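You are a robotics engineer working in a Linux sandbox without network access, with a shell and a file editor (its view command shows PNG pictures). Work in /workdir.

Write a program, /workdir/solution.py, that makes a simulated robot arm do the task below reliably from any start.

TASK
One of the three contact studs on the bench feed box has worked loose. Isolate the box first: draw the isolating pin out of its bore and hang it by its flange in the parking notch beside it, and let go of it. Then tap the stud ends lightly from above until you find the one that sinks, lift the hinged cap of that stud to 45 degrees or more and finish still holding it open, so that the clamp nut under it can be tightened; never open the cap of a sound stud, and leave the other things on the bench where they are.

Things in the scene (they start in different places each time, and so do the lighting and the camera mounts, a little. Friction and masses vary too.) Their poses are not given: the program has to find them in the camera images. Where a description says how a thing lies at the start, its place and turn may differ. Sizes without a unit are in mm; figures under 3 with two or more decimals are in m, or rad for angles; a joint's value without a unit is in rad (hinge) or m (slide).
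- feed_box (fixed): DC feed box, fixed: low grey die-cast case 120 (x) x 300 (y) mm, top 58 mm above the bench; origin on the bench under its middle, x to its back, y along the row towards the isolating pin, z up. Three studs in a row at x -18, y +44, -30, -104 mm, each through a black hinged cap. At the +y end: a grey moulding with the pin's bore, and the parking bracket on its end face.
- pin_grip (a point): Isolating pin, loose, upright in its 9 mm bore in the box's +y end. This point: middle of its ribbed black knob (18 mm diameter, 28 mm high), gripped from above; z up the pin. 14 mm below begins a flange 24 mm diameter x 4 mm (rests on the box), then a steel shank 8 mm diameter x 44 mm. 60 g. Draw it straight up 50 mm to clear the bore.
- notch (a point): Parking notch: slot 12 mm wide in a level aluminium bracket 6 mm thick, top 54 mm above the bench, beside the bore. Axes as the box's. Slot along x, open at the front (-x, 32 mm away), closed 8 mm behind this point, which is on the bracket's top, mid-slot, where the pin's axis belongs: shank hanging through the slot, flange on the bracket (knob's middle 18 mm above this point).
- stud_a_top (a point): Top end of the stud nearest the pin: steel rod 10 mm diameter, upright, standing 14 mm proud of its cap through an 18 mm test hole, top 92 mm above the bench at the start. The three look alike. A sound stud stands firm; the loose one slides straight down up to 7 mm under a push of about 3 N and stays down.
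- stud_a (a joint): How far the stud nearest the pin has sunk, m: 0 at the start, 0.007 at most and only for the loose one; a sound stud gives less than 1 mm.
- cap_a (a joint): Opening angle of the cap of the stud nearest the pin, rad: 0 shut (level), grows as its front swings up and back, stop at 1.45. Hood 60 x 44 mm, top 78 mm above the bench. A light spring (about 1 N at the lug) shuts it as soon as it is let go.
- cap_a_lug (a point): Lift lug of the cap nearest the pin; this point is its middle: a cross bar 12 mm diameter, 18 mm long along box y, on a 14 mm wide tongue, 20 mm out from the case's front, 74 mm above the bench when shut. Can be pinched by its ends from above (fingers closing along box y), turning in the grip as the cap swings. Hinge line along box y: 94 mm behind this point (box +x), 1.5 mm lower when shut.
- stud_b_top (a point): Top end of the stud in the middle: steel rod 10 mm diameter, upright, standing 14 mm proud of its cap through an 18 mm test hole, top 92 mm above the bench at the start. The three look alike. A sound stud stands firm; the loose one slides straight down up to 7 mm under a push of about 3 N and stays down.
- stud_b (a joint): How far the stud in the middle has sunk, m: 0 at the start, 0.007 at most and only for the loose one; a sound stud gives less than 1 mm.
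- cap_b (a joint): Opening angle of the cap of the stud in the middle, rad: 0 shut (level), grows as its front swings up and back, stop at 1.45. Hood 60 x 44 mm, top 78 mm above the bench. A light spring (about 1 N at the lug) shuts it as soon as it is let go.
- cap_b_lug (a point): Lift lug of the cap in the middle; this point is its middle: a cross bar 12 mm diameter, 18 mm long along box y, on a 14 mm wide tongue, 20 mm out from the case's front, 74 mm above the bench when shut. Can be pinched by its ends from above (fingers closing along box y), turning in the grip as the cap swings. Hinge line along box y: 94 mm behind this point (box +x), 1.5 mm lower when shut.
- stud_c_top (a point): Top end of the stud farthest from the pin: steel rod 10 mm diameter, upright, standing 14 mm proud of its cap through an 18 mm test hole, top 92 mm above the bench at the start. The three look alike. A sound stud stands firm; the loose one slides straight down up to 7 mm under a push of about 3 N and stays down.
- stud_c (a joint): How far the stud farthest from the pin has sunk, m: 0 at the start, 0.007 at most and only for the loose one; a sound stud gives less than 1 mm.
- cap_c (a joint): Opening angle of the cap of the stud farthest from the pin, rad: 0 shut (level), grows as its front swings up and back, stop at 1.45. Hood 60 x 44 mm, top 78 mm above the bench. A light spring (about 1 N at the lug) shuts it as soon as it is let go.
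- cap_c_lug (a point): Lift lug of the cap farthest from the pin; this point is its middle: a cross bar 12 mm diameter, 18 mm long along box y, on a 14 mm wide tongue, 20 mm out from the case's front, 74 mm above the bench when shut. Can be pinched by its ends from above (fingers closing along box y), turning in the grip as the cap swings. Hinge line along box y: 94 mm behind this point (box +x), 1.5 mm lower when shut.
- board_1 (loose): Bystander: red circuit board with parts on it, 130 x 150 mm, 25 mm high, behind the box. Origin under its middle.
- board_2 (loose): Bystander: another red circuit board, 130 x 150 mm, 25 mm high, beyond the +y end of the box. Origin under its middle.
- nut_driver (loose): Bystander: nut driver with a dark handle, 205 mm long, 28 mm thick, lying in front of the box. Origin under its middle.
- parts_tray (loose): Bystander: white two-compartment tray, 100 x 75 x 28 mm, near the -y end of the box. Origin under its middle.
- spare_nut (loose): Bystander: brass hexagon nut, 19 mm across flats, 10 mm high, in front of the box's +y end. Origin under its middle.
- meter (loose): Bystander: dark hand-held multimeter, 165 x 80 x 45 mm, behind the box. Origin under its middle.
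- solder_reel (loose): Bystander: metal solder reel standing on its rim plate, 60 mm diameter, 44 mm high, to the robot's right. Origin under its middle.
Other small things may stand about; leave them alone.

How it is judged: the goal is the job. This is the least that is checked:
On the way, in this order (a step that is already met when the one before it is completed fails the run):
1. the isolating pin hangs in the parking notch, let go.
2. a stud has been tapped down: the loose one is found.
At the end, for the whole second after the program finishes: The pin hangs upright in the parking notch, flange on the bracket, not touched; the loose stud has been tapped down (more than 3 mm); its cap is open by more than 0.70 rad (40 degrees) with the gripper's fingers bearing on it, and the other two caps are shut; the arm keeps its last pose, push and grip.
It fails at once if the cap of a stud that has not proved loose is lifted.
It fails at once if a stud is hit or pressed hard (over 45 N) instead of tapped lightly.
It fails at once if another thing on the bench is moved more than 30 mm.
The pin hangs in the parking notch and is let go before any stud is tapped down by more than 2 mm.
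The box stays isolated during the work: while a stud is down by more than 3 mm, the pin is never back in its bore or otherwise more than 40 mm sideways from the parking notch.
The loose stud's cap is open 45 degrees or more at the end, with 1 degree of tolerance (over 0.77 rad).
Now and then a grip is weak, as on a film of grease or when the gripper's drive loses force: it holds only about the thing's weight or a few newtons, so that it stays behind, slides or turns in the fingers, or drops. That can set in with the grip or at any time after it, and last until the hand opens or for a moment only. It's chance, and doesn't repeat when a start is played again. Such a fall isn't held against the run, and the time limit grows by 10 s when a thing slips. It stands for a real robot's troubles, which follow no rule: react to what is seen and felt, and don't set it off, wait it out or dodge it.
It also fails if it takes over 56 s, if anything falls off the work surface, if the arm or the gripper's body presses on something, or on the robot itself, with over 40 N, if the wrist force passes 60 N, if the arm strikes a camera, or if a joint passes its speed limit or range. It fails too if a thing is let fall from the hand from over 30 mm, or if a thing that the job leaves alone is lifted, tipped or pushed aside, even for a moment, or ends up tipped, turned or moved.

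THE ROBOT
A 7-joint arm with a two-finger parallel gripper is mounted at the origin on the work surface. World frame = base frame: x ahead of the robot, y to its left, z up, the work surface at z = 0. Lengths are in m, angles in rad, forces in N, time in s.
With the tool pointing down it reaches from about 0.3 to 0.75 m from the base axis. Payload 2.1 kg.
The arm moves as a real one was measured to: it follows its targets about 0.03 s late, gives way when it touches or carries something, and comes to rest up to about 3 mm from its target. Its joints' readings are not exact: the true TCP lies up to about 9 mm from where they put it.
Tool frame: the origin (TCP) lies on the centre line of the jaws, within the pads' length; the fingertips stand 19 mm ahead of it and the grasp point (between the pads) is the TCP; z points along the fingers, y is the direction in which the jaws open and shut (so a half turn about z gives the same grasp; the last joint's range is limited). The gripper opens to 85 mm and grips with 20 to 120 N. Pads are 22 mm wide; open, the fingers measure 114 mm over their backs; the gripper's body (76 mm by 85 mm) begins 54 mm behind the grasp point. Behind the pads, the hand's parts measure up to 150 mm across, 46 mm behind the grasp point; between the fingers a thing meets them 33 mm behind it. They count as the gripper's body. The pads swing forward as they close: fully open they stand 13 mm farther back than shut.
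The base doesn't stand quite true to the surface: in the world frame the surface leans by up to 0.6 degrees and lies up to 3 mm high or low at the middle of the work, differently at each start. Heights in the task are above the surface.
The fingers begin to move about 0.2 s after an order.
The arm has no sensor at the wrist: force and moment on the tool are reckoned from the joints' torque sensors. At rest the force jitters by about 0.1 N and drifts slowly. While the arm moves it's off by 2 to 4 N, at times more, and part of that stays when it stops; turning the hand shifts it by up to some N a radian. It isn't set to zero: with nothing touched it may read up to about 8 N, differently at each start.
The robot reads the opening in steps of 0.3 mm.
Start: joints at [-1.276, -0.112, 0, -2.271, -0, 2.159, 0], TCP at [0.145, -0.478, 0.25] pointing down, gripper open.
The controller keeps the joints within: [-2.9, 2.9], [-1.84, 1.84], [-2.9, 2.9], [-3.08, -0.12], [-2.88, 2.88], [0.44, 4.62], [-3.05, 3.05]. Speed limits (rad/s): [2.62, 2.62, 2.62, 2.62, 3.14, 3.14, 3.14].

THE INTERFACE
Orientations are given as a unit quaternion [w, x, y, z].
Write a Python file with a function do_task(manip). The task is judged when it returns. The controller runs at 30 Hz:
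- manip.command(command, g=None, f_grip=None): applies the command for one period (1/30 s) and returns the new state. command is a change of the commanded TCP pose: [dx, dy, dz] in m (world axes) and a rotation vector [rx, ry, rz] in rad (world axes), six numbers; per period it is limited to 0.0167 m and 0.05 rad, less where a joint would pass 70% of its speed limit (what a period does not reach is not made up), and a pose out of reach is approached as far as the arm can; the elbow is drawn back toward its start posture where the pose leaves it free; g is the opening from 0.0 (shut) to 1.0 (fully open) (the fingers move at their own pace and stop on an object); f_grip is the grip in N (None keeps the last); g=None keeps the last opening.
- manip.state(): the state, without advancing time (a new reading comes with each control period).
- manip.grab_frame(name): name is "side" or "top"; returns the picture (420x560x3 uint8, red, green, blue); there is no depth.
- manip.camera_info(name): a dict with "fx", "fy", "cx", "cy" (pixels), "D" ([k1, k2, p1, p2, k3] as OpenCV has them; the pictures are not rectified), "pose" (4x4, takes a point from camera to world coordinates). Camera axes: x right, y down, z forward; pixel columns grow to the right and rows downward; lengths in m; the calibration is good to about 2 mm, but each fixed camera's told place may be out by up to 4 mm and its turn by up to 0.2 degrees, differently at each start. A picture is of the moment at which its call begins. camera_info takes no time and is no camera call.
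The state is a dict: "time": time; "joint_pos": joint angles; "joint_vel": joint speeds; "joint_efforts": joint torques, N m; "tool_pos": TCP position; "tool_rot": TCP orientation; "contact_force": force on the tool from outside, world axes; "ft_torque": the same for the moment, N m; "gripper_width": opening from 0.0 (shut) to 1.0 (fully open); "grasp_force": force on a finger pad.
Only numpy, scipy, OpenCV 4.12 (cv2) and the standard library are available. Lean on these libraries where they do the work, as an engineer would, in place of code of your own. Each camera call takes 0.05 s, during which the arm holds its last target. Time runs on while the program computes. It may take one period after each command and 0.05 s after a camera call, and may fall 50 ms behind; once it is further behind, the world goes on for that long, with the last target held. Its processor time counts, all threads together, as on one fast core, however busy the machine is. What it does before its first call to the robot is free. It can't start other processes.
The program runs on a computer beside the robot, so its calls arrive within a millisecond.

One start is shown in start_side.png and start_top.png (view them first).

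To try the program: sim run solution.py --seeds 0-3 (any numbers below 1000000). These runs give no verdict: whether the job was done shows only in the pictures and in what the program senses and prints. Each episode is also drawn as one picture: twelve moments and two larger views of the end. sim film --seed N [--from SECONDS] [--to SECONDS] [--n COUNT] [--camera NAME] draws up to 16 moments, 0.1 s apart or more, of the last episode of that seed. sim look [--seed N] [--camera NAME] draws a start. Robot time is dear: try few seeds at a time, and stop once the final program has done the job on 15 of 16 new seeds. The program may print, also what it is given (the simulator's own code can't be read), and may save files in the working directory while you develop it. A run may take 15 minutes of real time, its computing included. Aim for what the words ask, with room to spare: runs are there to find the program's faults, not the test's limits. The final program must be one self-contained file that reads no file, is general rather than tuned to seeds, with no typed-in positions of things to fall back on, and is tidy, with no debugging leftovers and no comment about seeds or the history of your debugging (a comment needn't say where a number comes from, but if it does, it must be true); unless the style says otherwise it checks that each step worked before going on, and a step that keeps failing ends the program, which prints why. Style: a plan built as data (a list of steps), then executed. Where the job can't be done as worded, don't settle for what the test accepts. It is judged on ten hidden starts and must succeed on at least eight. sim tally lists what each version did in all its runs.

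View /workdir/start_side.png

View /workdir/start_top.png

```bash
cd /workdir; ls -la; sim --help; sim run --help; sim look --help; sim film --help; nproc; python -c "import matplotlib, PIL"
```

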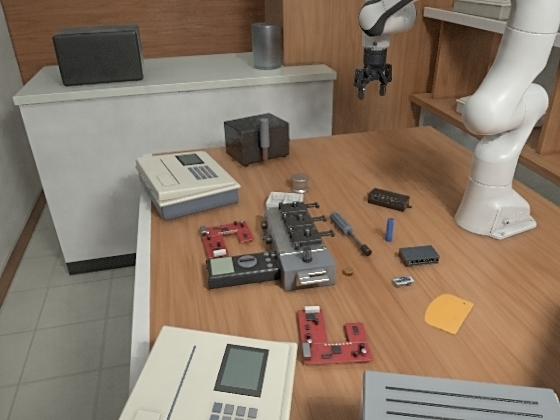

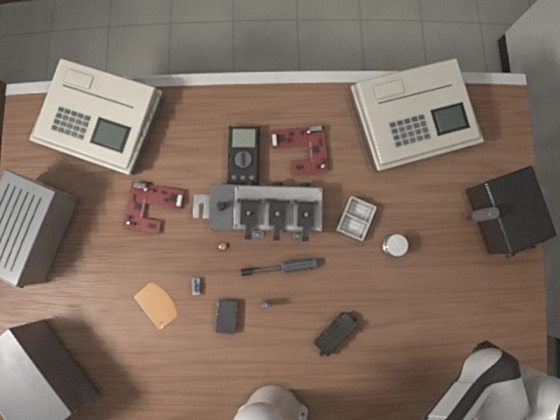

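```text
total 648
drwxr-xr-x  3 agent agent   4096 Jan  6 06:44 .
drwxr-xr-x 23 root  root    4096 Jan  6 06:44 ..
drwxr-xr-x  2 agent agent   4096 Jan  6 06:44 pics
-rw-r--r--  1 agent agent 316099 Jan  1  1970 start_side.png
-rw-r--r--  1 agent agent 330162 Jan  1  1970 start_top.png
usage: sim [-h] {run,look,film,tally} ...

positional arguments:
  {run,look,film,tally}

options:
  -h, --help            show this help message and exit
usage: sim run [-h] [--seeds SEEDS] [--film] program

positional arguments:
  program

options:
  -h, --help     show this help message and exit
  --seeds SEEDS
  --film
usage: sim look [-h] [--seed SEED] [--camera CAMERA]

options:
  -h, --help       show this help message and exit
  --seed SEED
  --camera CAMERA
usage: sim film [-h] [--seed SEED] [--from START] [--to STOP] [--n N]
                [--camera CAMERA]

options:
  -h, --help       show this help message and exit
  --seed SEED
  --from START
  --to STOP
  --n N
  --camera CAMERA
4
Traceback (most recent call last):
  File "<string>", line 1, in <module>
    import matplotlib, PIL
ModuleNotFoundError: No module named 'matplotlib'
```

```bash
cd /workdir; mkdir -p data; cat > grab.py <<'E'
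import numpy as np, pickle, time, os
def do_task(m):
    out={'st':m.state()}
    for n in('side','top'):
        out[n]=[m.grab_frame(n) for _ in range(4)]
        out[n+'_i']=m.camera_info(n)
    k=len(os.listdir('data'))
    pickle.dump(out,open('data/g%02d.pkl'%k,'wb'))
    print(k,out['st'],out['side_i'],out['top_i'])
E
time sim run grab.py --seeds 0-1; ls data pics; python -V; python -c "import scipy;print(scipy.__version__)"
```

```text
seed 0: ran (1.7 s)
  peaks (forces smoothed over 0.04 s; joint_speed as a share of its limit): {'wrist_N': 0.05, 'joint_speed': 0.0}
  printed:
    1 {'time': 0.0, 'joint_pos': array([-1.27601662e+00, -1.12246732e-01,  4.40066093e-05, -2.27267807e+00,
           -2.69451822e-05,  2.15853571e+00,  3.12827602e-05]), 'joint_vel': array([-8.03607754e-04, -8.64983473e-05, -3.85594403e-04,  6.53345921e-04,
            5.87796124e-04,  1.09094978e-03,  7.02434848e-05]), 'joint_efforts': array([ -1.76767356, -29.69603677,  -1.84845541,  26.6663639 ,
             0.33919441,   3.71854716,   0.06253665]), 'tool_pos': array([ 0.14502604, -0.47758954,  0.24972917]), 'tool_rot': array([-5.53505498e-04,  8.03291393e-01, -5.95585460e-01, -7.69525381e-04]), 'contact_force': array([ 2.46402214,  2.81870516, -4.5990348 ]), 'ft_torque': array([ 0.4653132 , -0.20026528,  0.12461171]), 'grasp_force': 0.0, 'gripper_width': 0.9993442622950818} {'fx': 459.74548745239116, 'fy': 459.74548745239116, 'cx': 285.09789286623834, 'cy': 212.76006995074272, 'D': array([-0.04141721,  0.        ,  0.        ,  0.        ,  0.        ]), 'pose': array([[-0.97639303,  0.09549184, -0.19374713,  0.79997041],
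           [ 0.21524004,  0.5053801 , -0.83562114,  0.93567233],
           [ 0.01812094, -0.8575968 , -0.51400327,  0.67192917],
           [ 0.        ,  0.        ,  0.        ,  1.        ]])} {'fx': 451.775546560101, 'fy': 451.775546560101, 'cx': 276.26260489378865, 'cy': 200.00734712492792, 'D': array([-0.14698101,  0.        ,  0.        ,  0.        ,  0.        ]), 'pose': array([[-0.00590326, -0.99019533,  0.13956493,  0.41598921],
           [-0.99997644,  0.00633423,  0.00264395, -0.02416744],
           [-0.00350207, -0.13954603, -0.99020939,  1.2138744 ],
           [ 0.        ,  0.        ,  0.        ,  1.        ]])}
seed 1: ran (1.7 s)
  peaks (forces smoothed over 0.04 s; joint_speed as a share of its limit): {'wrist_N': 0.04, 'joint_speed': 0.0}
  printed:
    0 {'time': 0.0, 'joint_pos': array([-1.27599660e+00, -1.12226243e-01,  3.68311376e-06, -2.27269668e+00,
           -2.06981013e-05,  2.15858909e+00, -8.45586843e-06]), 'joint_vel': array([-5.16683993e-04, -7.31881436e-04,  5.21333430e-04,  9.62316223e-05,
            1.64760024e-04,  8.87030529e-04,  1.65634278e-03]), 'joint_efforts': array([  0.86888127, -28.11155103,   0.80022284,  23.25238144,
             0.72267536,   2.39898366,  -0.08268535]), 'tool_pos': array([ 0.1450192 , -0.47759652,  0.24971519]), 'tool_rot': array([-5.53175537e-04,  8.03296230e-01, -5.95578946e-01, -7.60878860e-04]), 'contact_force': array([-0.10990742, -4.05405233, -1.2228036 ]), 'ft_torque': array([ 0.00011179, -0.00728263, -0.01033947]), 'grasp_force': 0.0, 'gripper_width': 0.9993442622950818} {'fx': 459.74548745239116, 'fy': 459.74548745239116, 'cx': 285.09789286623834, 'cy': 212.76006995074272, 'D': array([-0.04141721,  0.        ,  0.        ,  0.        ,  0.        ]), 'pose': array([[-0.97066691,  0.13368444, -0.19983549,  0.80497259],
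           [ 0.24013366,  0.49792079, -0.83331309,  0.95430583],
           [-0.01189875, -0.85685667, -0.51541737,  0.67560887],
           [ 0.        ,  0.        ,  0.        ,  1.        ]])} {'fx': 451.775546560101, 'fy': 451.775546560101, 'cx': 276.26260489378865, 'cy': 200.00734712492792, 'D': array([-0.14698101,  0.        ,  0.        ,  0.        ,  0.        ]), 'pose': array([[-2.00633497e-02, -9.89915839e-01,  1.40228720e-01,
             4.10973674e-01],
           [-9.99797292e-01,  2.01012883e-02, -1.14597752e-03,
            -6.91648038e-03],
           [-1.68435664e-03, -1.40223287e-01, -9.90118474e-01,
             1.23510296e+00],
           [ 0.00000000e+00,  0.00000000e+00,  0.00000000e+00,
             1.00000000e+00]])}
2 run
data:
g00.pkl
g01.pkl

pics:
Python 3.13.15
1.16.1

real	0m9.604s
user	0m0.040s
sys	0m0.013s
```

```bash
cd /workdir; cat > crop.py <<'E'
import pickle,cv2,numpy as np,sys
def proj(P,ci):
    T=np.linalg.inv(ci['pose']);p=np.atleast_2d(P)@T[:3,:3].T+T[:3,3]
    x=p[:,:2]/p[:,2:];r=(x**2).sum(1,keepdims=True);x=x*(1+ci['D'][0]*r)
    return x*[ci['fx'],ci['fy']]+[ci['cx'],ci['cy']]
if __name__=='__main__':
  for k in (0,1):
    d=pickle.load(open('data/g%02d.pkl'%k,'rb'))
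    ims=[]
    for n in('top','side'):
        im=np.mean(d[n],0); print(np.std(d[n],0).mean())
        u,v=proj([.56,0.03,.05],d[n+'_i'])[0].astype(int)
        ims.append(cv2.resize(im[v-60:v+60,u-95:u+95].astype(np.uint8),None,fx=6,fy=6,interpolation=cv2.INTER_CUBIC))
    cv2.imwrite('pics/c%d.png'%k,np.vstack(ims)[...,::-1])
E
python crop.py
```

View /workdir/pics/c0.png

View /workdir/pics/c1.png

```text
1.6794966029244738
1.087686384337348
1.7129743852466879
1.1096148007092461
```

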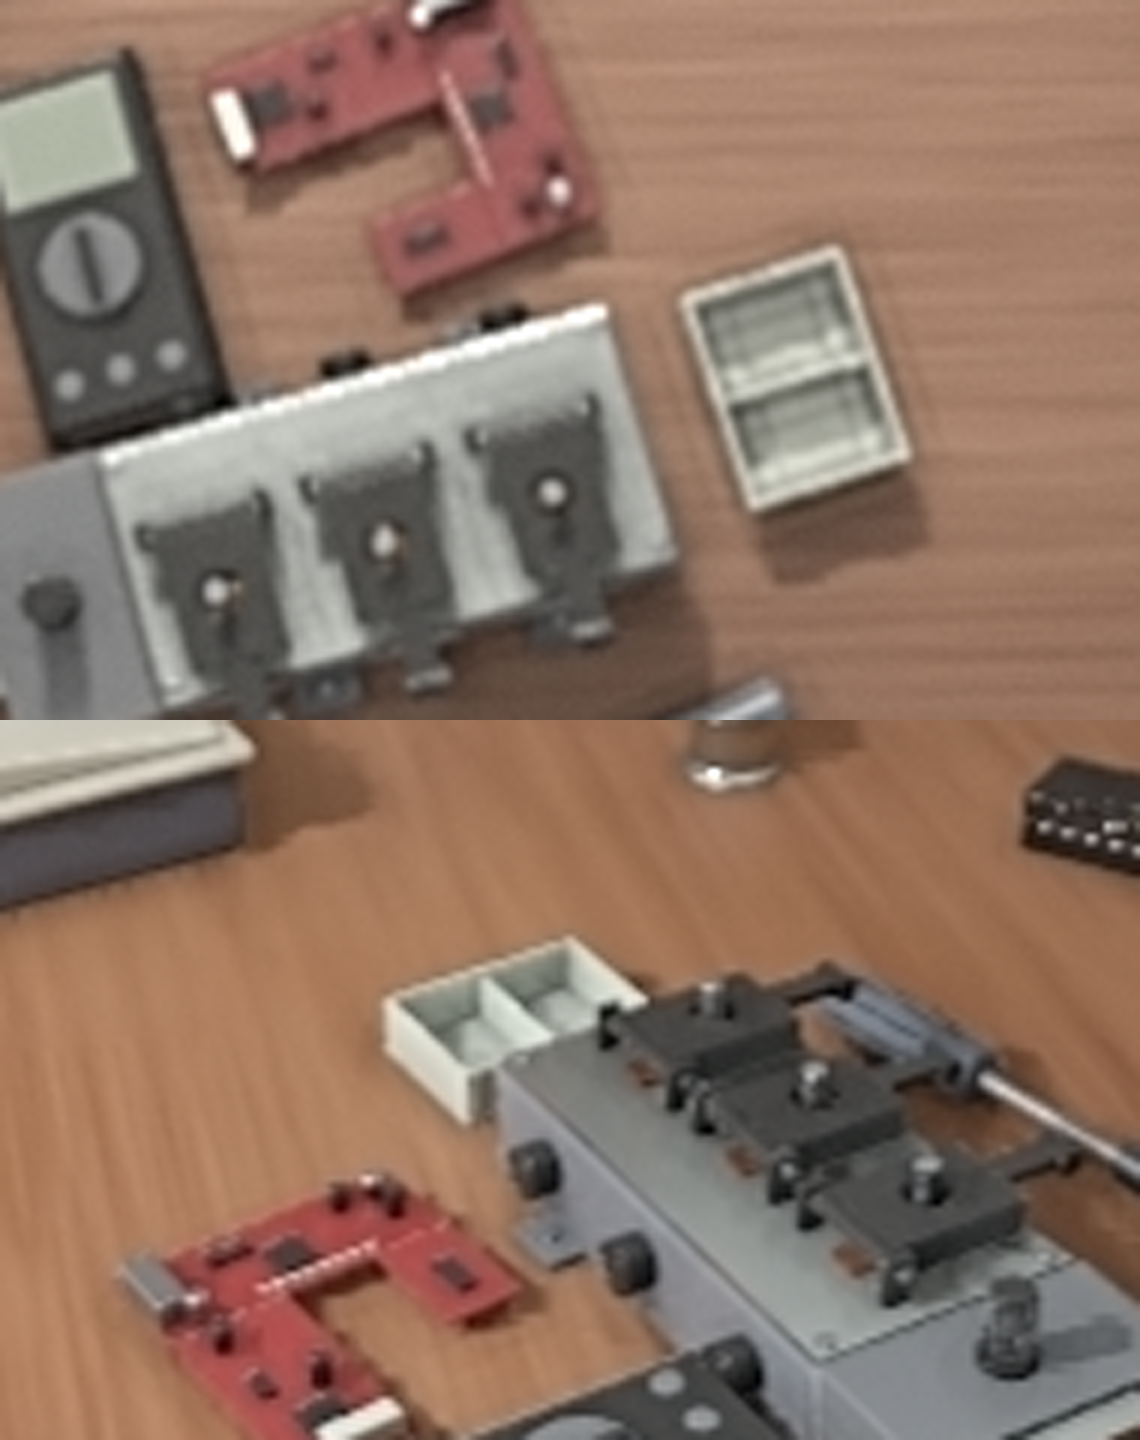

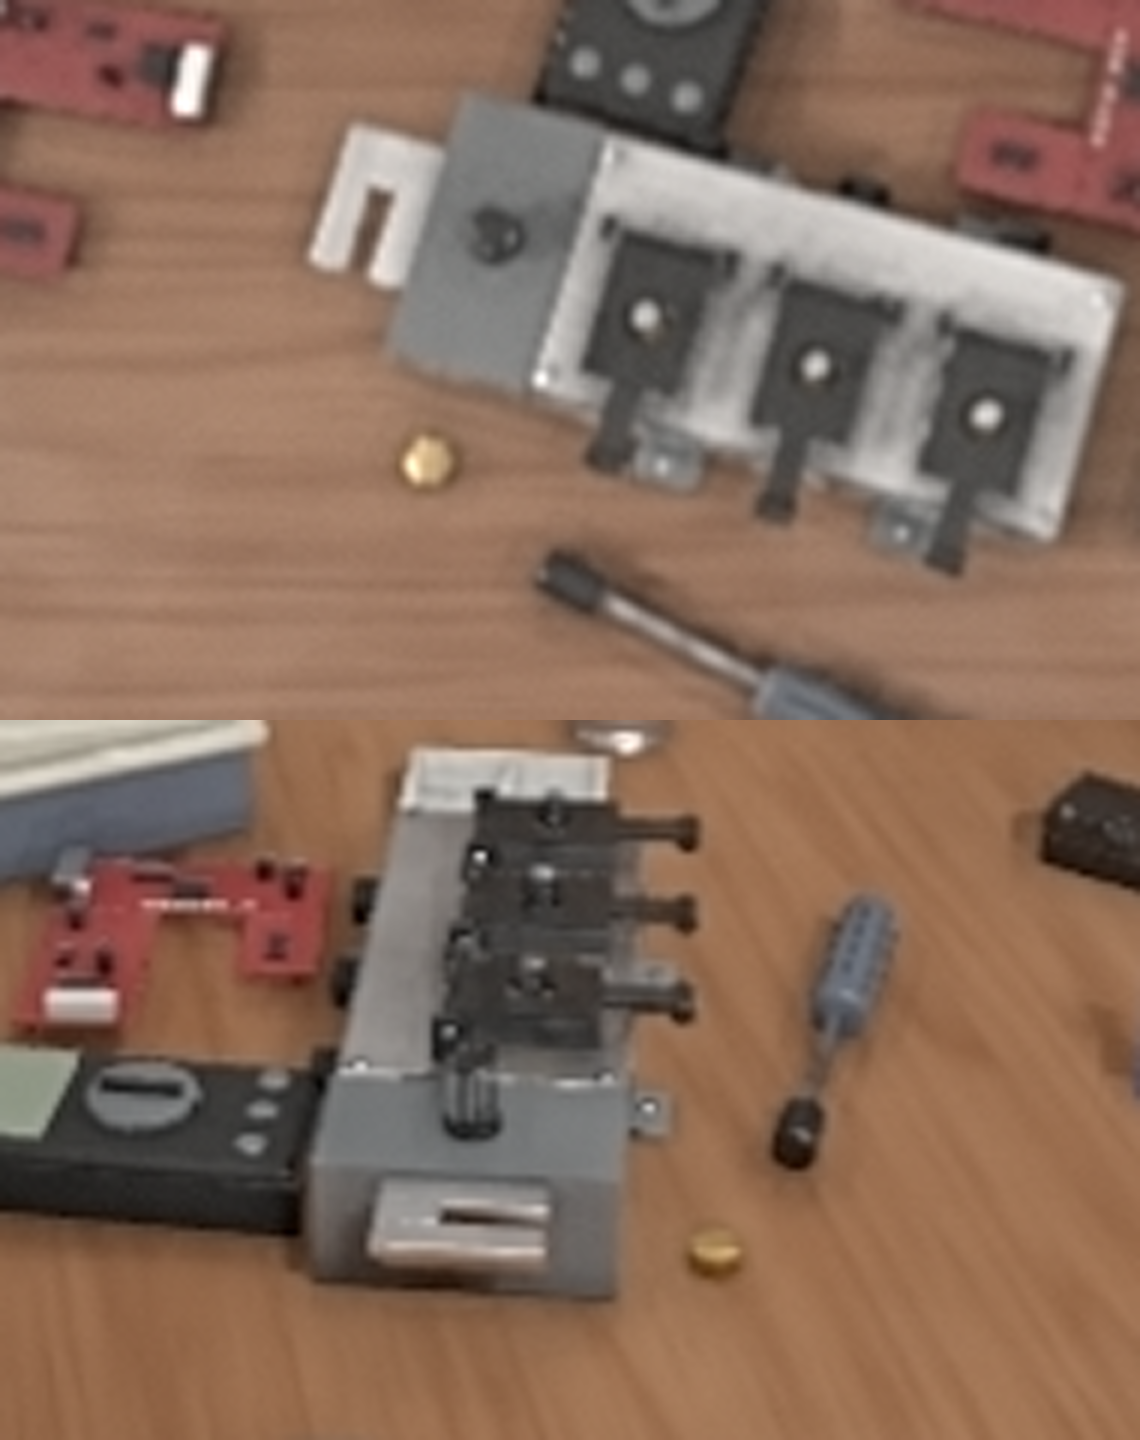

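```bash
cd /workdir; cat > grab.py <<'E'
import numpy as np, pickle
def do_task(m):
    out={}
    for n in('side','top'):
        out[n]=[m.grab_frame(n) for _ in range(2)]
        out[n+'_i']=m.camera_info(n)
    k=int(abs(out['top_i']['pose'][0,3])*1e7)%100000
    pickle.dump(out,open('data/h%05d.pkl'%k,'wb'))
    print(k)
E
sim run grab.py --seeds 2-15 | grep -v peaks | tr '\n' ' '
cat > mont.py <<'E'
import pickle,cv2,numpy as np,glob
from crop import proj
for n in('top','side'):
    ims=[]
    for f in sorted(glob.glob('data/*.pkl'))[:16]:
        d=pickle.load(open(f,'rb'))
        im=np.mean(d[n],0)
        u,v=proj([.53,0.06,.05],d[n+'_i'])[0].astype(int)
        ims.append(cv2.resize(im[v-75:v+75,u-110:u+110].astype(np.uint8),None,fx=2,fy=2,interpolation=cv2.INTER_CUBIC))
    cv2.imwrite('pics/m_%s.png'%n,np.vstack([np.hstack(ims[i:i+4]) for i in range(0,16,4)])[...,::-1])
E
python mont.py
```

View /workdir/pics/m_top.png

View /workdir/pics/m_side.png

```text
seed 2: ran (1.5 s)   printed:     82477 seed 3: ran (1.5 s)   printed:     14148 seed 4: ran (1.5 s)   printed:     86832 seed 5: ran (1.5 s)   printed:     98887 seed 6: ran (1.5 s)   printed:     64652 seed 7: ran (1.5 s)   printed:     23418 seed 8: ran (1.5 s)   printed:     59802 seed 9: ran (1.5 s)   printed:     71307 seed 10: ran (1.5 s)   printed:     48297 seed 11: ran (1.5 s)   printed:     29364 seed 12: ran (1.5 s)   printed:     22874 seed 13: ran (1.5 s)   printed:     12293 seed 14: ran (1.5 s)   printed:     54806 seed 15: ran (1.5 s)   printed:     38184 14 run
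```

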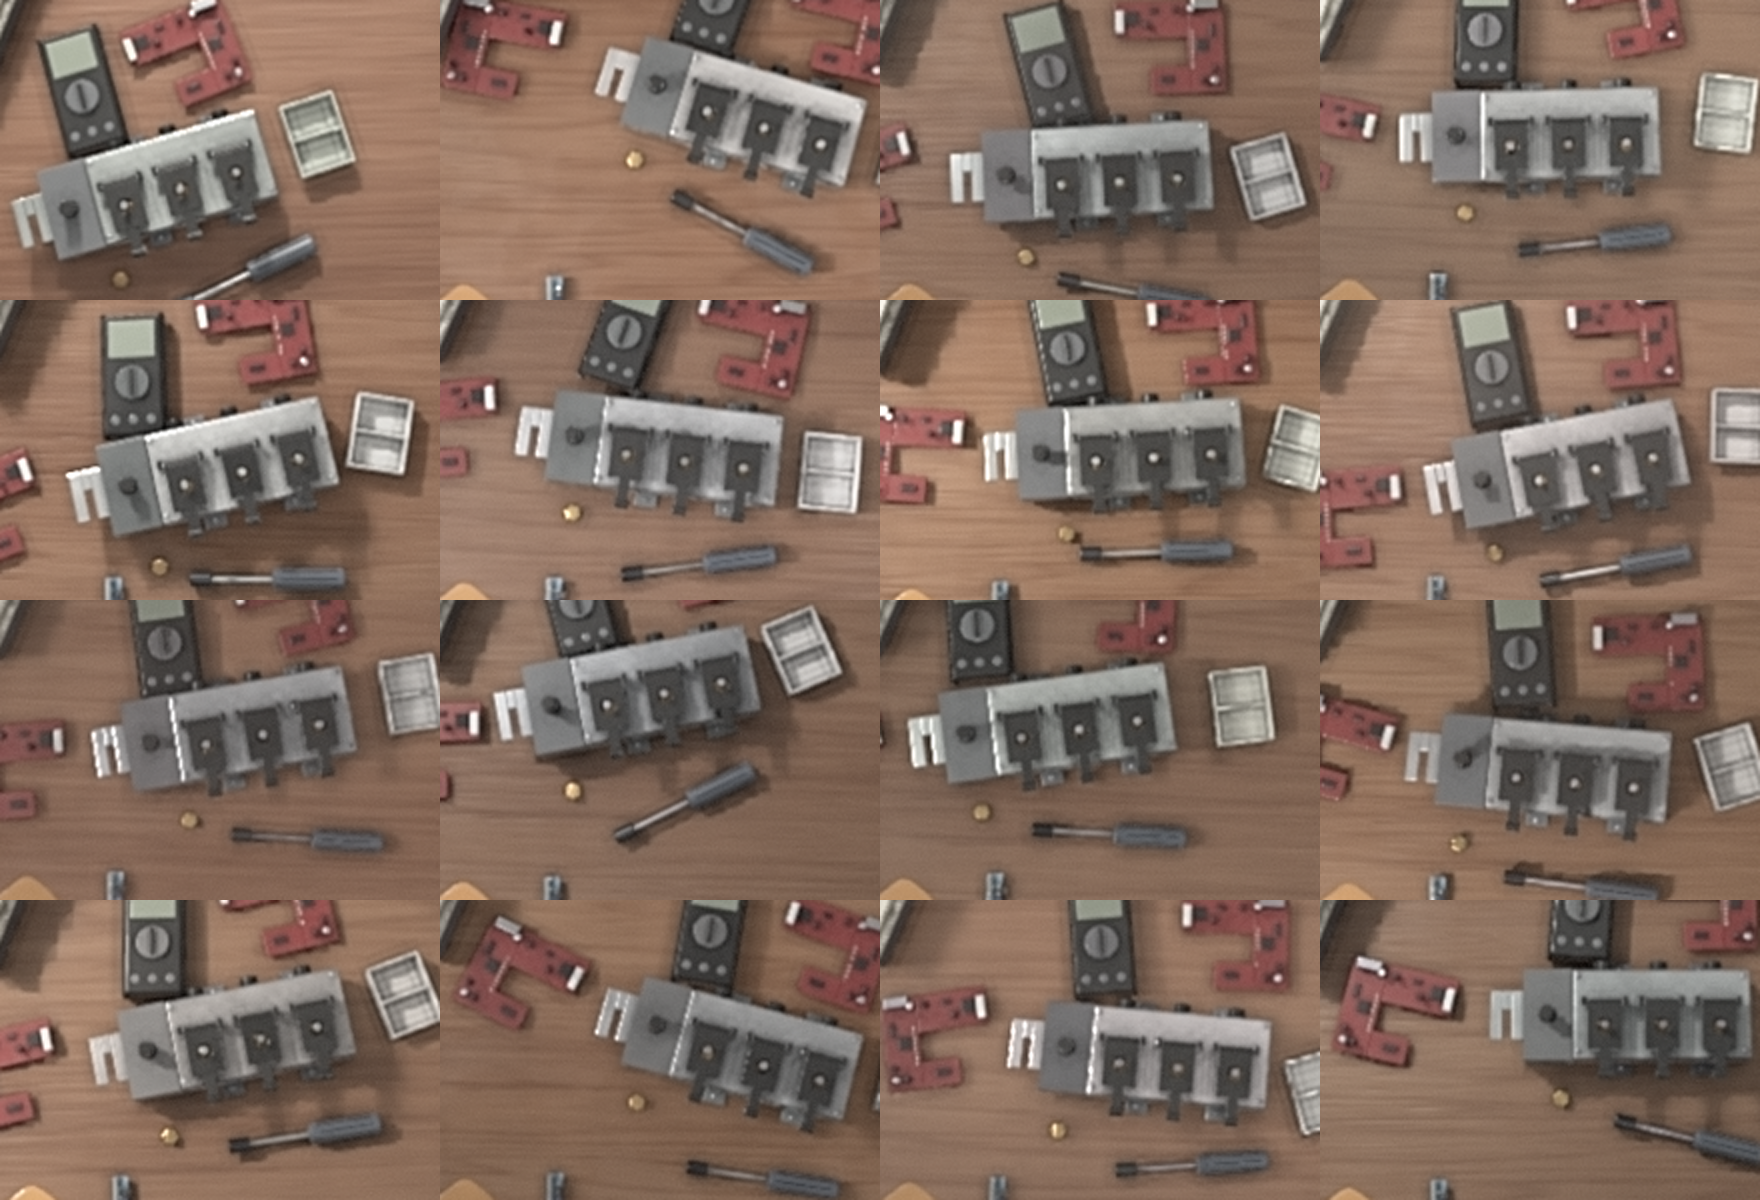

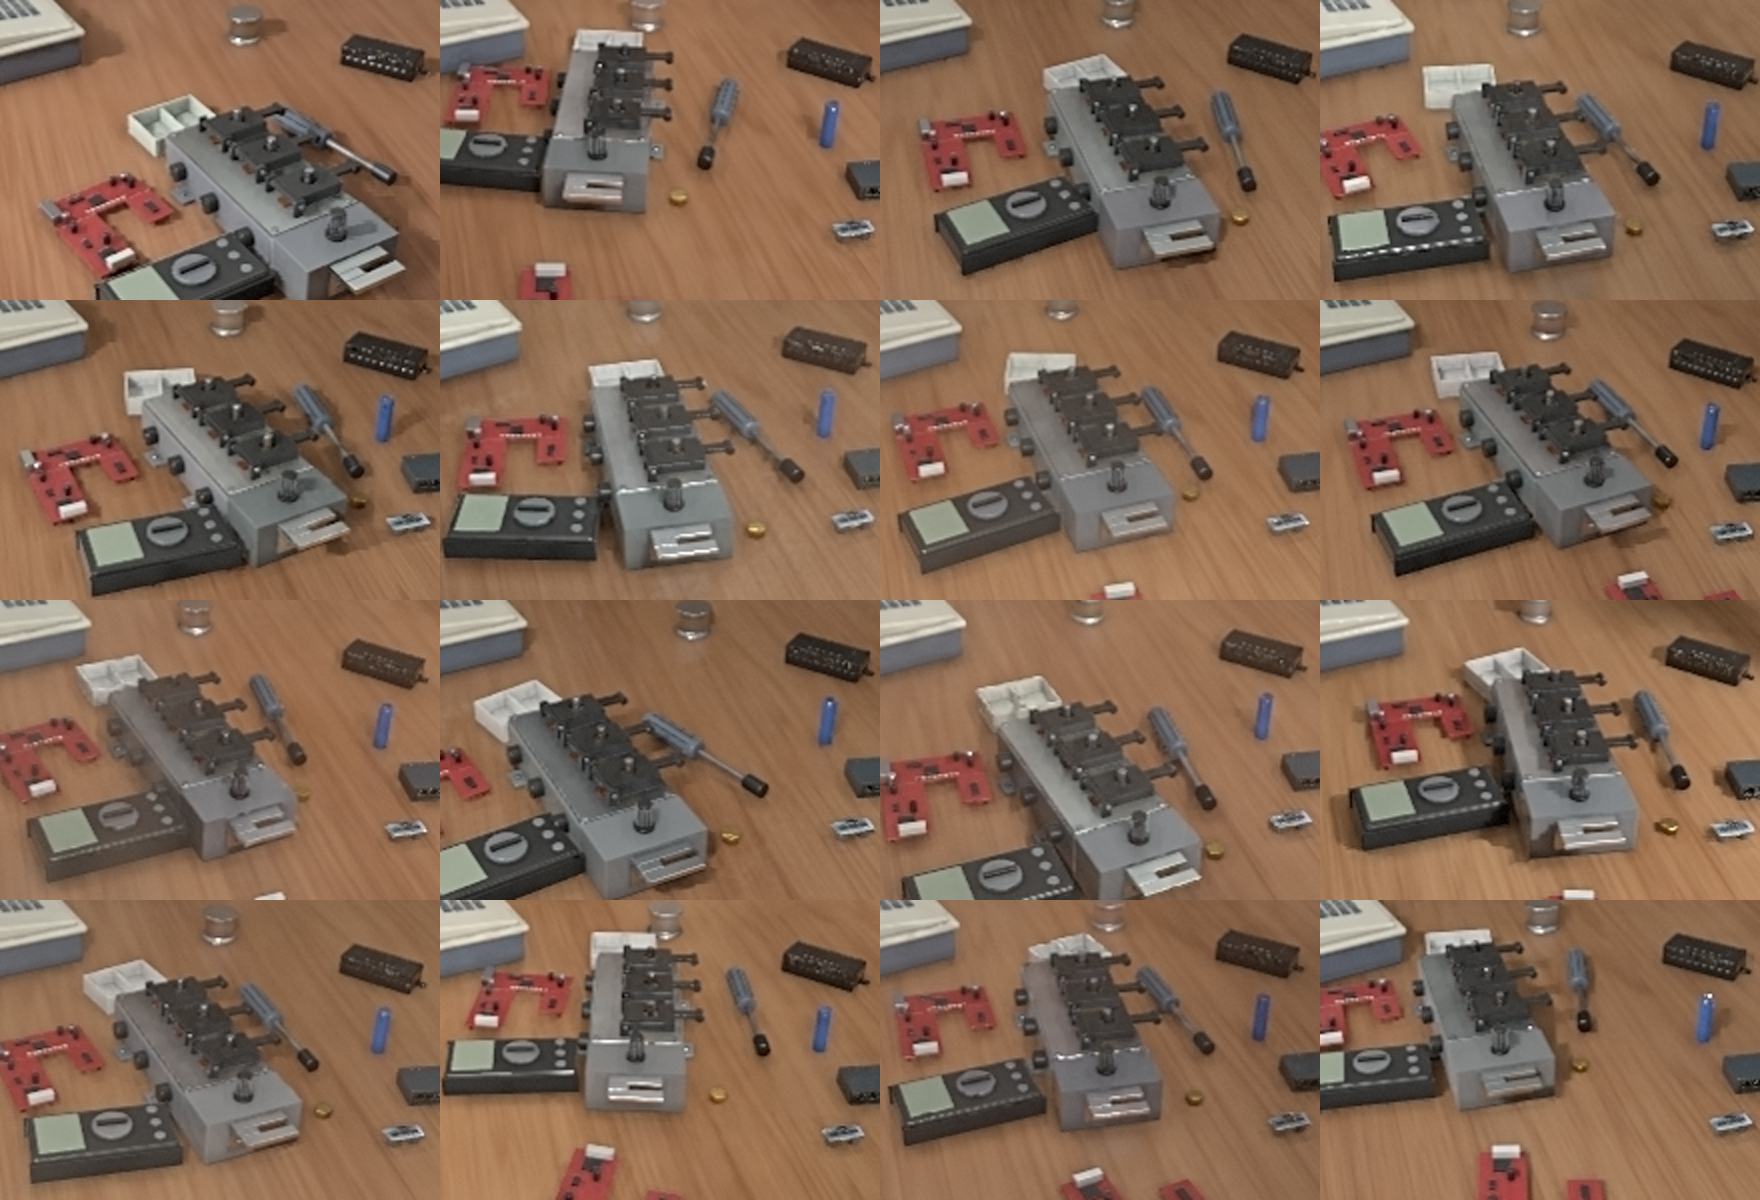

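```bash
cd /workdir; cat > vis.py <<'E'
import pickle,cv2,numpy as np,glob,time
from crop import proj
from scipy import ndimage as ni
SY=[.044,-.030,-.104]
def toW(p,b):
    c,s=np.cos(b[2]),np.sin(b[2]);p=np.atleast_2d(p)
    return np.c_[b[0]+c*p[:,0]-s*p[:,1],b[1]+s*p[:,0]+c*p[:,1],p[:,2]]
def rect(im,ci,b,xs,ys,z):
    X,Y=np.meshgrid(xs,ys,indexing='ij')
    uv=proj(toW(np.c_[X.ravel(),Y.ravel(),np.full(X.size,z)],b),ci).reshape(*X.shape,2).astype(np.float32)
    return cv2.remap(im,uv[...,0],uv[...,1],cv2.INTER_CUBIC)
def coarse(im,ci):
    g=im.min(2); r=.003
    xs=np.arange(.25,.85,r);ys=np.arange(-.4,.45,r)
    R=rect(g,ci,(0,0,0),xs,ys,.075)
    t=np.arange(-45,46)*r;X,Y=np.meshgrid(t[20:-20],t,indexing='ij')
    best=(-1,)
    for a in np.radians(np.arange(-40,41,3)):
        x=np.cos(a)*X+np.sin(a)*Y;y=-np.sin(a)*X+np.cos(a)*Y-.03
        T=np.ones_like(x);M=(abs(x)<.056)&(y<.078)&(y>-.146)
        for sy in SY:
            T[(abs(x+.018)<.03)&(abs(y-sy)<.022)]=0
            T[(x<0)&(abs(y-sy)<.007)]=0
            T[np.hypot(x+.018,y-sy)<.005]=1
        S=cv2.matchTemplate(R,T.astype(np.float32),cv2.TM_CCOEFF_NORMED,mask=M.astype(np.float32))
        _,v,_,(j,i)=cv2.minMaxLoc(S)
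        if v>best[0]:
            best=(v,xs[i+25]-.03*np.sin(a),ys[j+45]+.03*np.cos(a),a)
    return best[0],np.array(best[1:])
def studs(im,ci,b):
    g=im.min(2);t=np.arange(-24,25)*.0005;out=[]
    for sy in SY:
        R=ni.gaussian_filter(rect(g,ci,b,t-.018,t+sy,.092),4)
        i,j=np.unravel_index(R.argmax(),R.shape)
        lab,_=ni.label(R>(R.max()+np.median(R))/2)
        i,j=ni.center_of_mass(lab==lab[i,j])
        out.append(toW([t[0]+i*.0005-.018,t[0]+j*.0005+sy,0],b)[0,:2])
    out=np.array(out);d=out[0]-out[2];a=np.arctan2(-d[0],d[1])
    c=out.mean(0)-toW([-.018,-.03,0],(0,0,a))[0,:2]
    return np.r_[c,a],np.linalg.norm(d),np.linalg.norm(out[1]-out.mean(0))
if __name__=='__main__':
    acc={}
    for f in sorted(glob.glob('data/*.pkl')):
        d=pickle.load(open(f,'rb'));im=np.mean(d['top'],0).astype(np.float32);ci=d['top_i']
        t0=time.process_time();v,b=coarse(im,ci);t1=time.process_time()
        b2,L,e=studs(im,ci,b)
        print(f,round(v,2),b.round(4),b2.round(4),round(L,4),round(e,4),round(t1-t0,2))
        for z in(.056,.076,.09):
            acc.setdefault(z,[]).append(rect(im,ci,b2,np.arange(.08,-.1,-.0004),np.arange(.22,-.17,-.0004),z))
    o=[]
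    for z in acc:
        a=np.clip(np.mean(acc[z],0)*1.2,0,255).astype(np.uint8)
        for x in range(0,a.shape[0],50):
            for y in range(0,a.shape[1],50):a[x,y]=(255,255,0);a[x+1,y]=(255,255,0)
        o.append(a)
    cv2.imwrite('pics/avg.png',np.vstack(o)[...,::-1])
    np.save('acc.npy',np.array([acc[z] for z in acc]))
E
python vis.py
```

View /workdir/pics/avg.png

```text
data/g00.pkl 0.76 [0.4917 0.1451 0.2443] [0.4906 0.1457 0.2695] 0.148 0.0003 0.46
data/g01.pkl 0.76 [ 0.5823 -0.0502 -0.2793] [ 0.5809 -0.0482 -0.2915] 0.1481 0.0001 0.6
data/h12293.pkl 0.75 [0.507  0.065  0.0349] [0.5061 0.066  0.0458] 0.1479 0.0002 0.5
data/h14148.pkl 0.78 [0.555  0.056  0.0349] [0.5529 0.0559 0.0472] 0.1482 0.0 0.51
data/h22874.pkl 0.79 [0.5127 0.0641 0.2443] [0.5128 0.0654 0.2345] 0.1474 0.0004 0.59
data/h23418.pkl 0.74 [ 0.5371  0.0559 -0.0698] [ 0.5353  0.0553 -0.0901] 0.1485 0.0002 0.59
data/h29364.pkl 0.72 [0.537  0.02   0.0349] [0.5347 0.0221 0.0545] 0.1478 0.0001 0.57
data/h38184.pkl 0.73 [0.5187 0.0221 0.2443] [0.5168 0.0226 0.2125] 0.1474 0.0002 0.58
data/h48297.pkl 0.77 [0.5653 0.0374 0.192 ] [0.5622 0.0375 0.2016] 0.1474 0.0003 0.51
data/h54806.pkl 0.67 [0.6117 0.0881 0.2443] [0.6116 0.09   0.2188] 0.1481 0.0001 0.49
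data/h59802.pkl 0.76 [0.5683 0.1214 0.192 ] [0.5661 0.1207 0.1729] 0.1483 0.0002 0.53
data/h64652.pkl 0.7 [ 0.5101  0.0439 -0.0698] [ 0.5076  0.044  -0.0723] 0.1486 0.0004 0.55
data/h71307.pkl 0.74 [0.5563 0.0404 0.192 ] [0.5555 0.0421 0.1782] 0.1482 0.0003 0.53
data/h82477.pkl 0.75 [ 0.5357 -0.0468 -0.2269] [ 0.5364 -0.0468 -0.2456] 0.1478 0.0 0.5
data/h86832.pkl 0.81 [ 0.5281 -0.0101 -0.0698] [ 0.5267 -0.0101 -0.0725] 0.1495 0.0006 0.57
data/h98887.pkl 0.73 [ 0.5775 -0.067  -0.0175] [ 0.5772 -0.0654 -0.0105] 0.1481 0.0002 0.54
```

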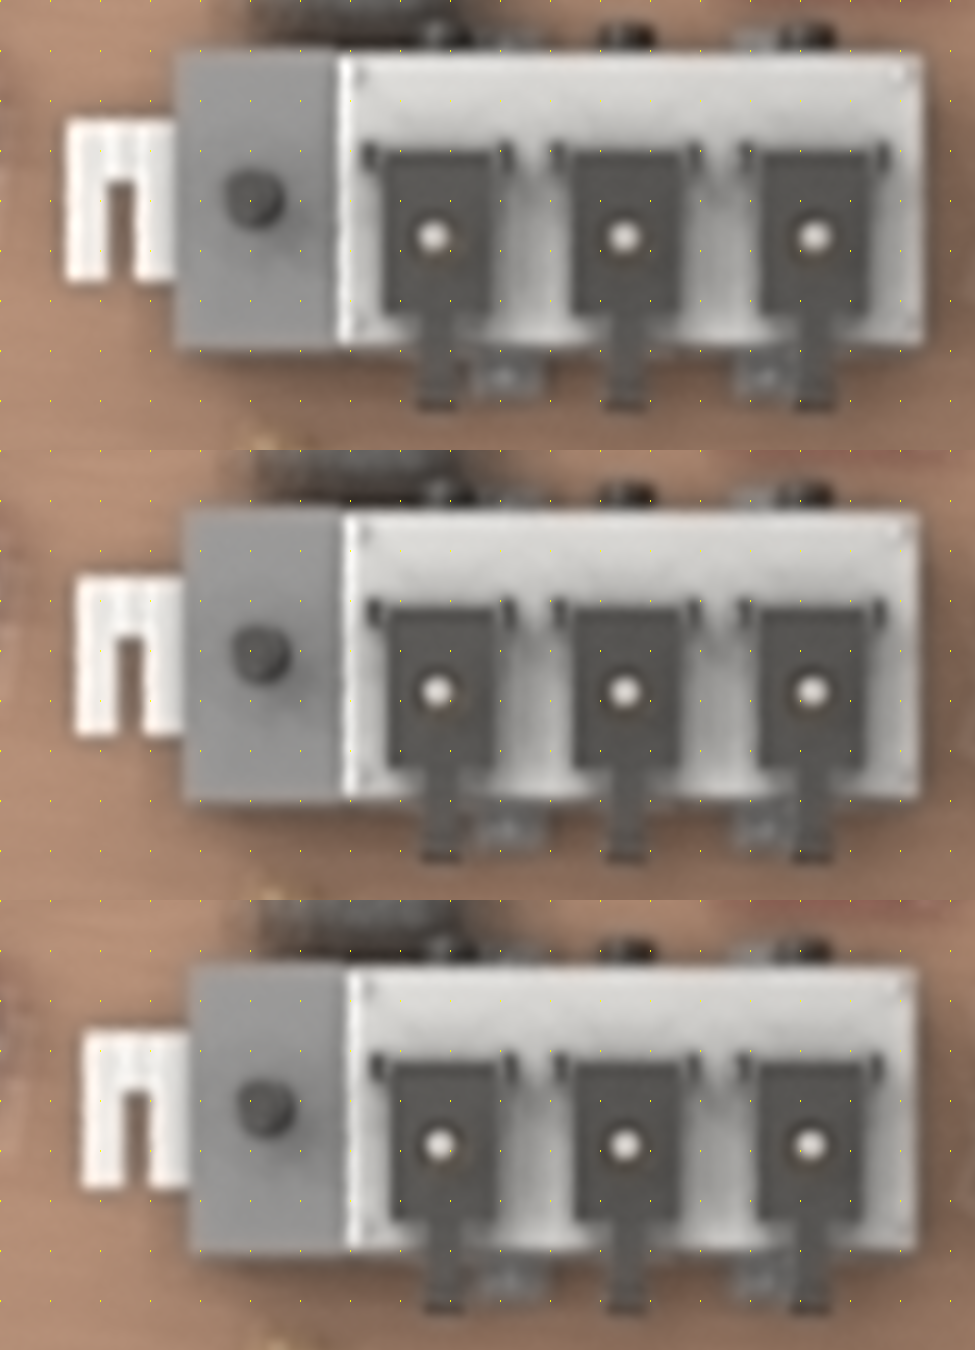

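```bash
cd /workdir; cat > meas.py <<'E'
from vis import *
P=[];N=[];K=[]
ys=np.arange(.09,.21,.0005)
for f in sorted(glob.glob('data/*.pkl')):
    d=pickle.load(open(f,'rb'));im=np.mean(d['top'],0).astype(np.float32);ci=d['top_i']
    v,b=coarse(im,ci);b,_,_=studs(im,ci,b)
    g=im.min(2)
    n=rect(g,ci,b,np.arange(-.026,0,.001),ys,.054).mean(0);N.append(n)
    P.append(rect(g,ci,b,np.arange(-.003,.0031,.001),ys,.061).mean(0))
    K.append(rect(g,ci,b,np.arange(-.003,.0031,.001),ys,.09).mean(0))
for y,a,b,c in list(zip(ys,np.mean(N,0),np.mean(P,0),np.mean(K,0)))[10::2]:print('%.1f %d %d %d'%(y*1e3,a,b,c),end=' | ')
E
python meas.py
```

```text
95.0 109 109 110 | 96.0 108 108 109 | 97.0 107 108 108 | 98.0 106 107 106 | 99.0 106 107 103 | 100.0 105 106 99 | 101.0 104 105 92 | 102.0 104 103 83 | 103.0 103 100 75 | 104.0 102 93 69 | 105.0 100 83 66 | 106.0 98 72 67 | 107.0 96 62 69 | 108.0 93 56 70 | 109.0 90 56 70 | 110.0 88 59 70 | 111.0 87 63 70 | 112.0 86 66 71 | 113.0 86 67 72 | 114.0 86 67 72 | 115.0 87 68 73 | 116.0 88 69 73 | 117.0 89 70 73 | 118.0 91 72 72 | 119.0 92 73 72 | 120.0 94 73 71 | 121.0 96 73 71 | 122.0 97 73 72 | 123.0 98 73 76 | 124.0 99 73 82 | 125.0 100 73 91 | 126.0 101 74 99 | 127.0 103 78 106 | 128.0 105 83 111 | 129.0 108 90 114 | 130.0 111 98 116 | 131.0 114 104 118 | 132.0 116 109 119 | 133.0 118 112 120 | 134.0 119 115 120 | 135.0 119 116 120 | 136.0 120 117 120 | 137.0 120 118 120 | 138.0 120 119 119 | 139.0 121 119 118 | 140.0 121 120 117 | 141.0 121 119 118 | 142.0 121 119 120 | 143.0 120 118 126 | 144.0 120 117 133 | 145.0 119 116 143 | 146.0 118 117 153 | 147.0 118 120 161 | 148.0 121 126 168 | 149.0 126 134 172 | 150.0 135 145 176 | 151.0 145 155 179 | 152.0 155 164 182 | 153.0 164 170 185 | 154.0 170 173 189 | 155.0 175 177 192 | 156.0 178 179 194 | 157.0 181 181 190 | 158.0 183 185 180 | 159.0 186 190 165 | 160.0 190 195 145 | 161.0 195 200 125 | 162.0 200 200 107 | 163.0 202 189 95 | 164.0 196 170 89 | 165.0 180 143 88 | 166.0 155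 117 88 | 167.0 127 95 92 | 168.0 103 80 100 | 169.0 85 73 112 | 170.0 76 74 128 | 171.0 74 74 146 | 172.0 75 76 164 | 173.0 78 83 178 | 174.0 83 94 187 | 175.0 92 110 192 | 176.0 107 131 193 | 177.0 127 154 192 | 178.0 149 174 192 | 179.0 169 188 193 | 180.0 184 194 195 | 181.0 192 196 198 | 182.0 196 195 201 | 183.0 195 193 200 | 184.0 194 192 194 | 185.0 192 192 182 | 186.0 192 195 162 | 187.0 195 198 140 | 188.0 199 202 119 | 189.0 202 201 103 | 190.0 204 195 93 | 191.0 201 183 89 | 192.0 191 162 89 | 193.0 171 138 90 | 194.0 147 115 92 | 195.0 122 98 92 | 196.0 102 89 93 | 197.0 91 87 93 | 198.0 86 86 93 | 199.0 86 89 93 | 200.0 89 91 93 | 201.0 91 91 93 | 202.0 92 92 93 | 203.0 93 92 93 | 204.0 93 92 93 | 205.0 93 93 93 | 206.0 93 93 93 | 207.0 93 93 93 | 208.0 93 93 95 | 209.0 93 93 97 |
```

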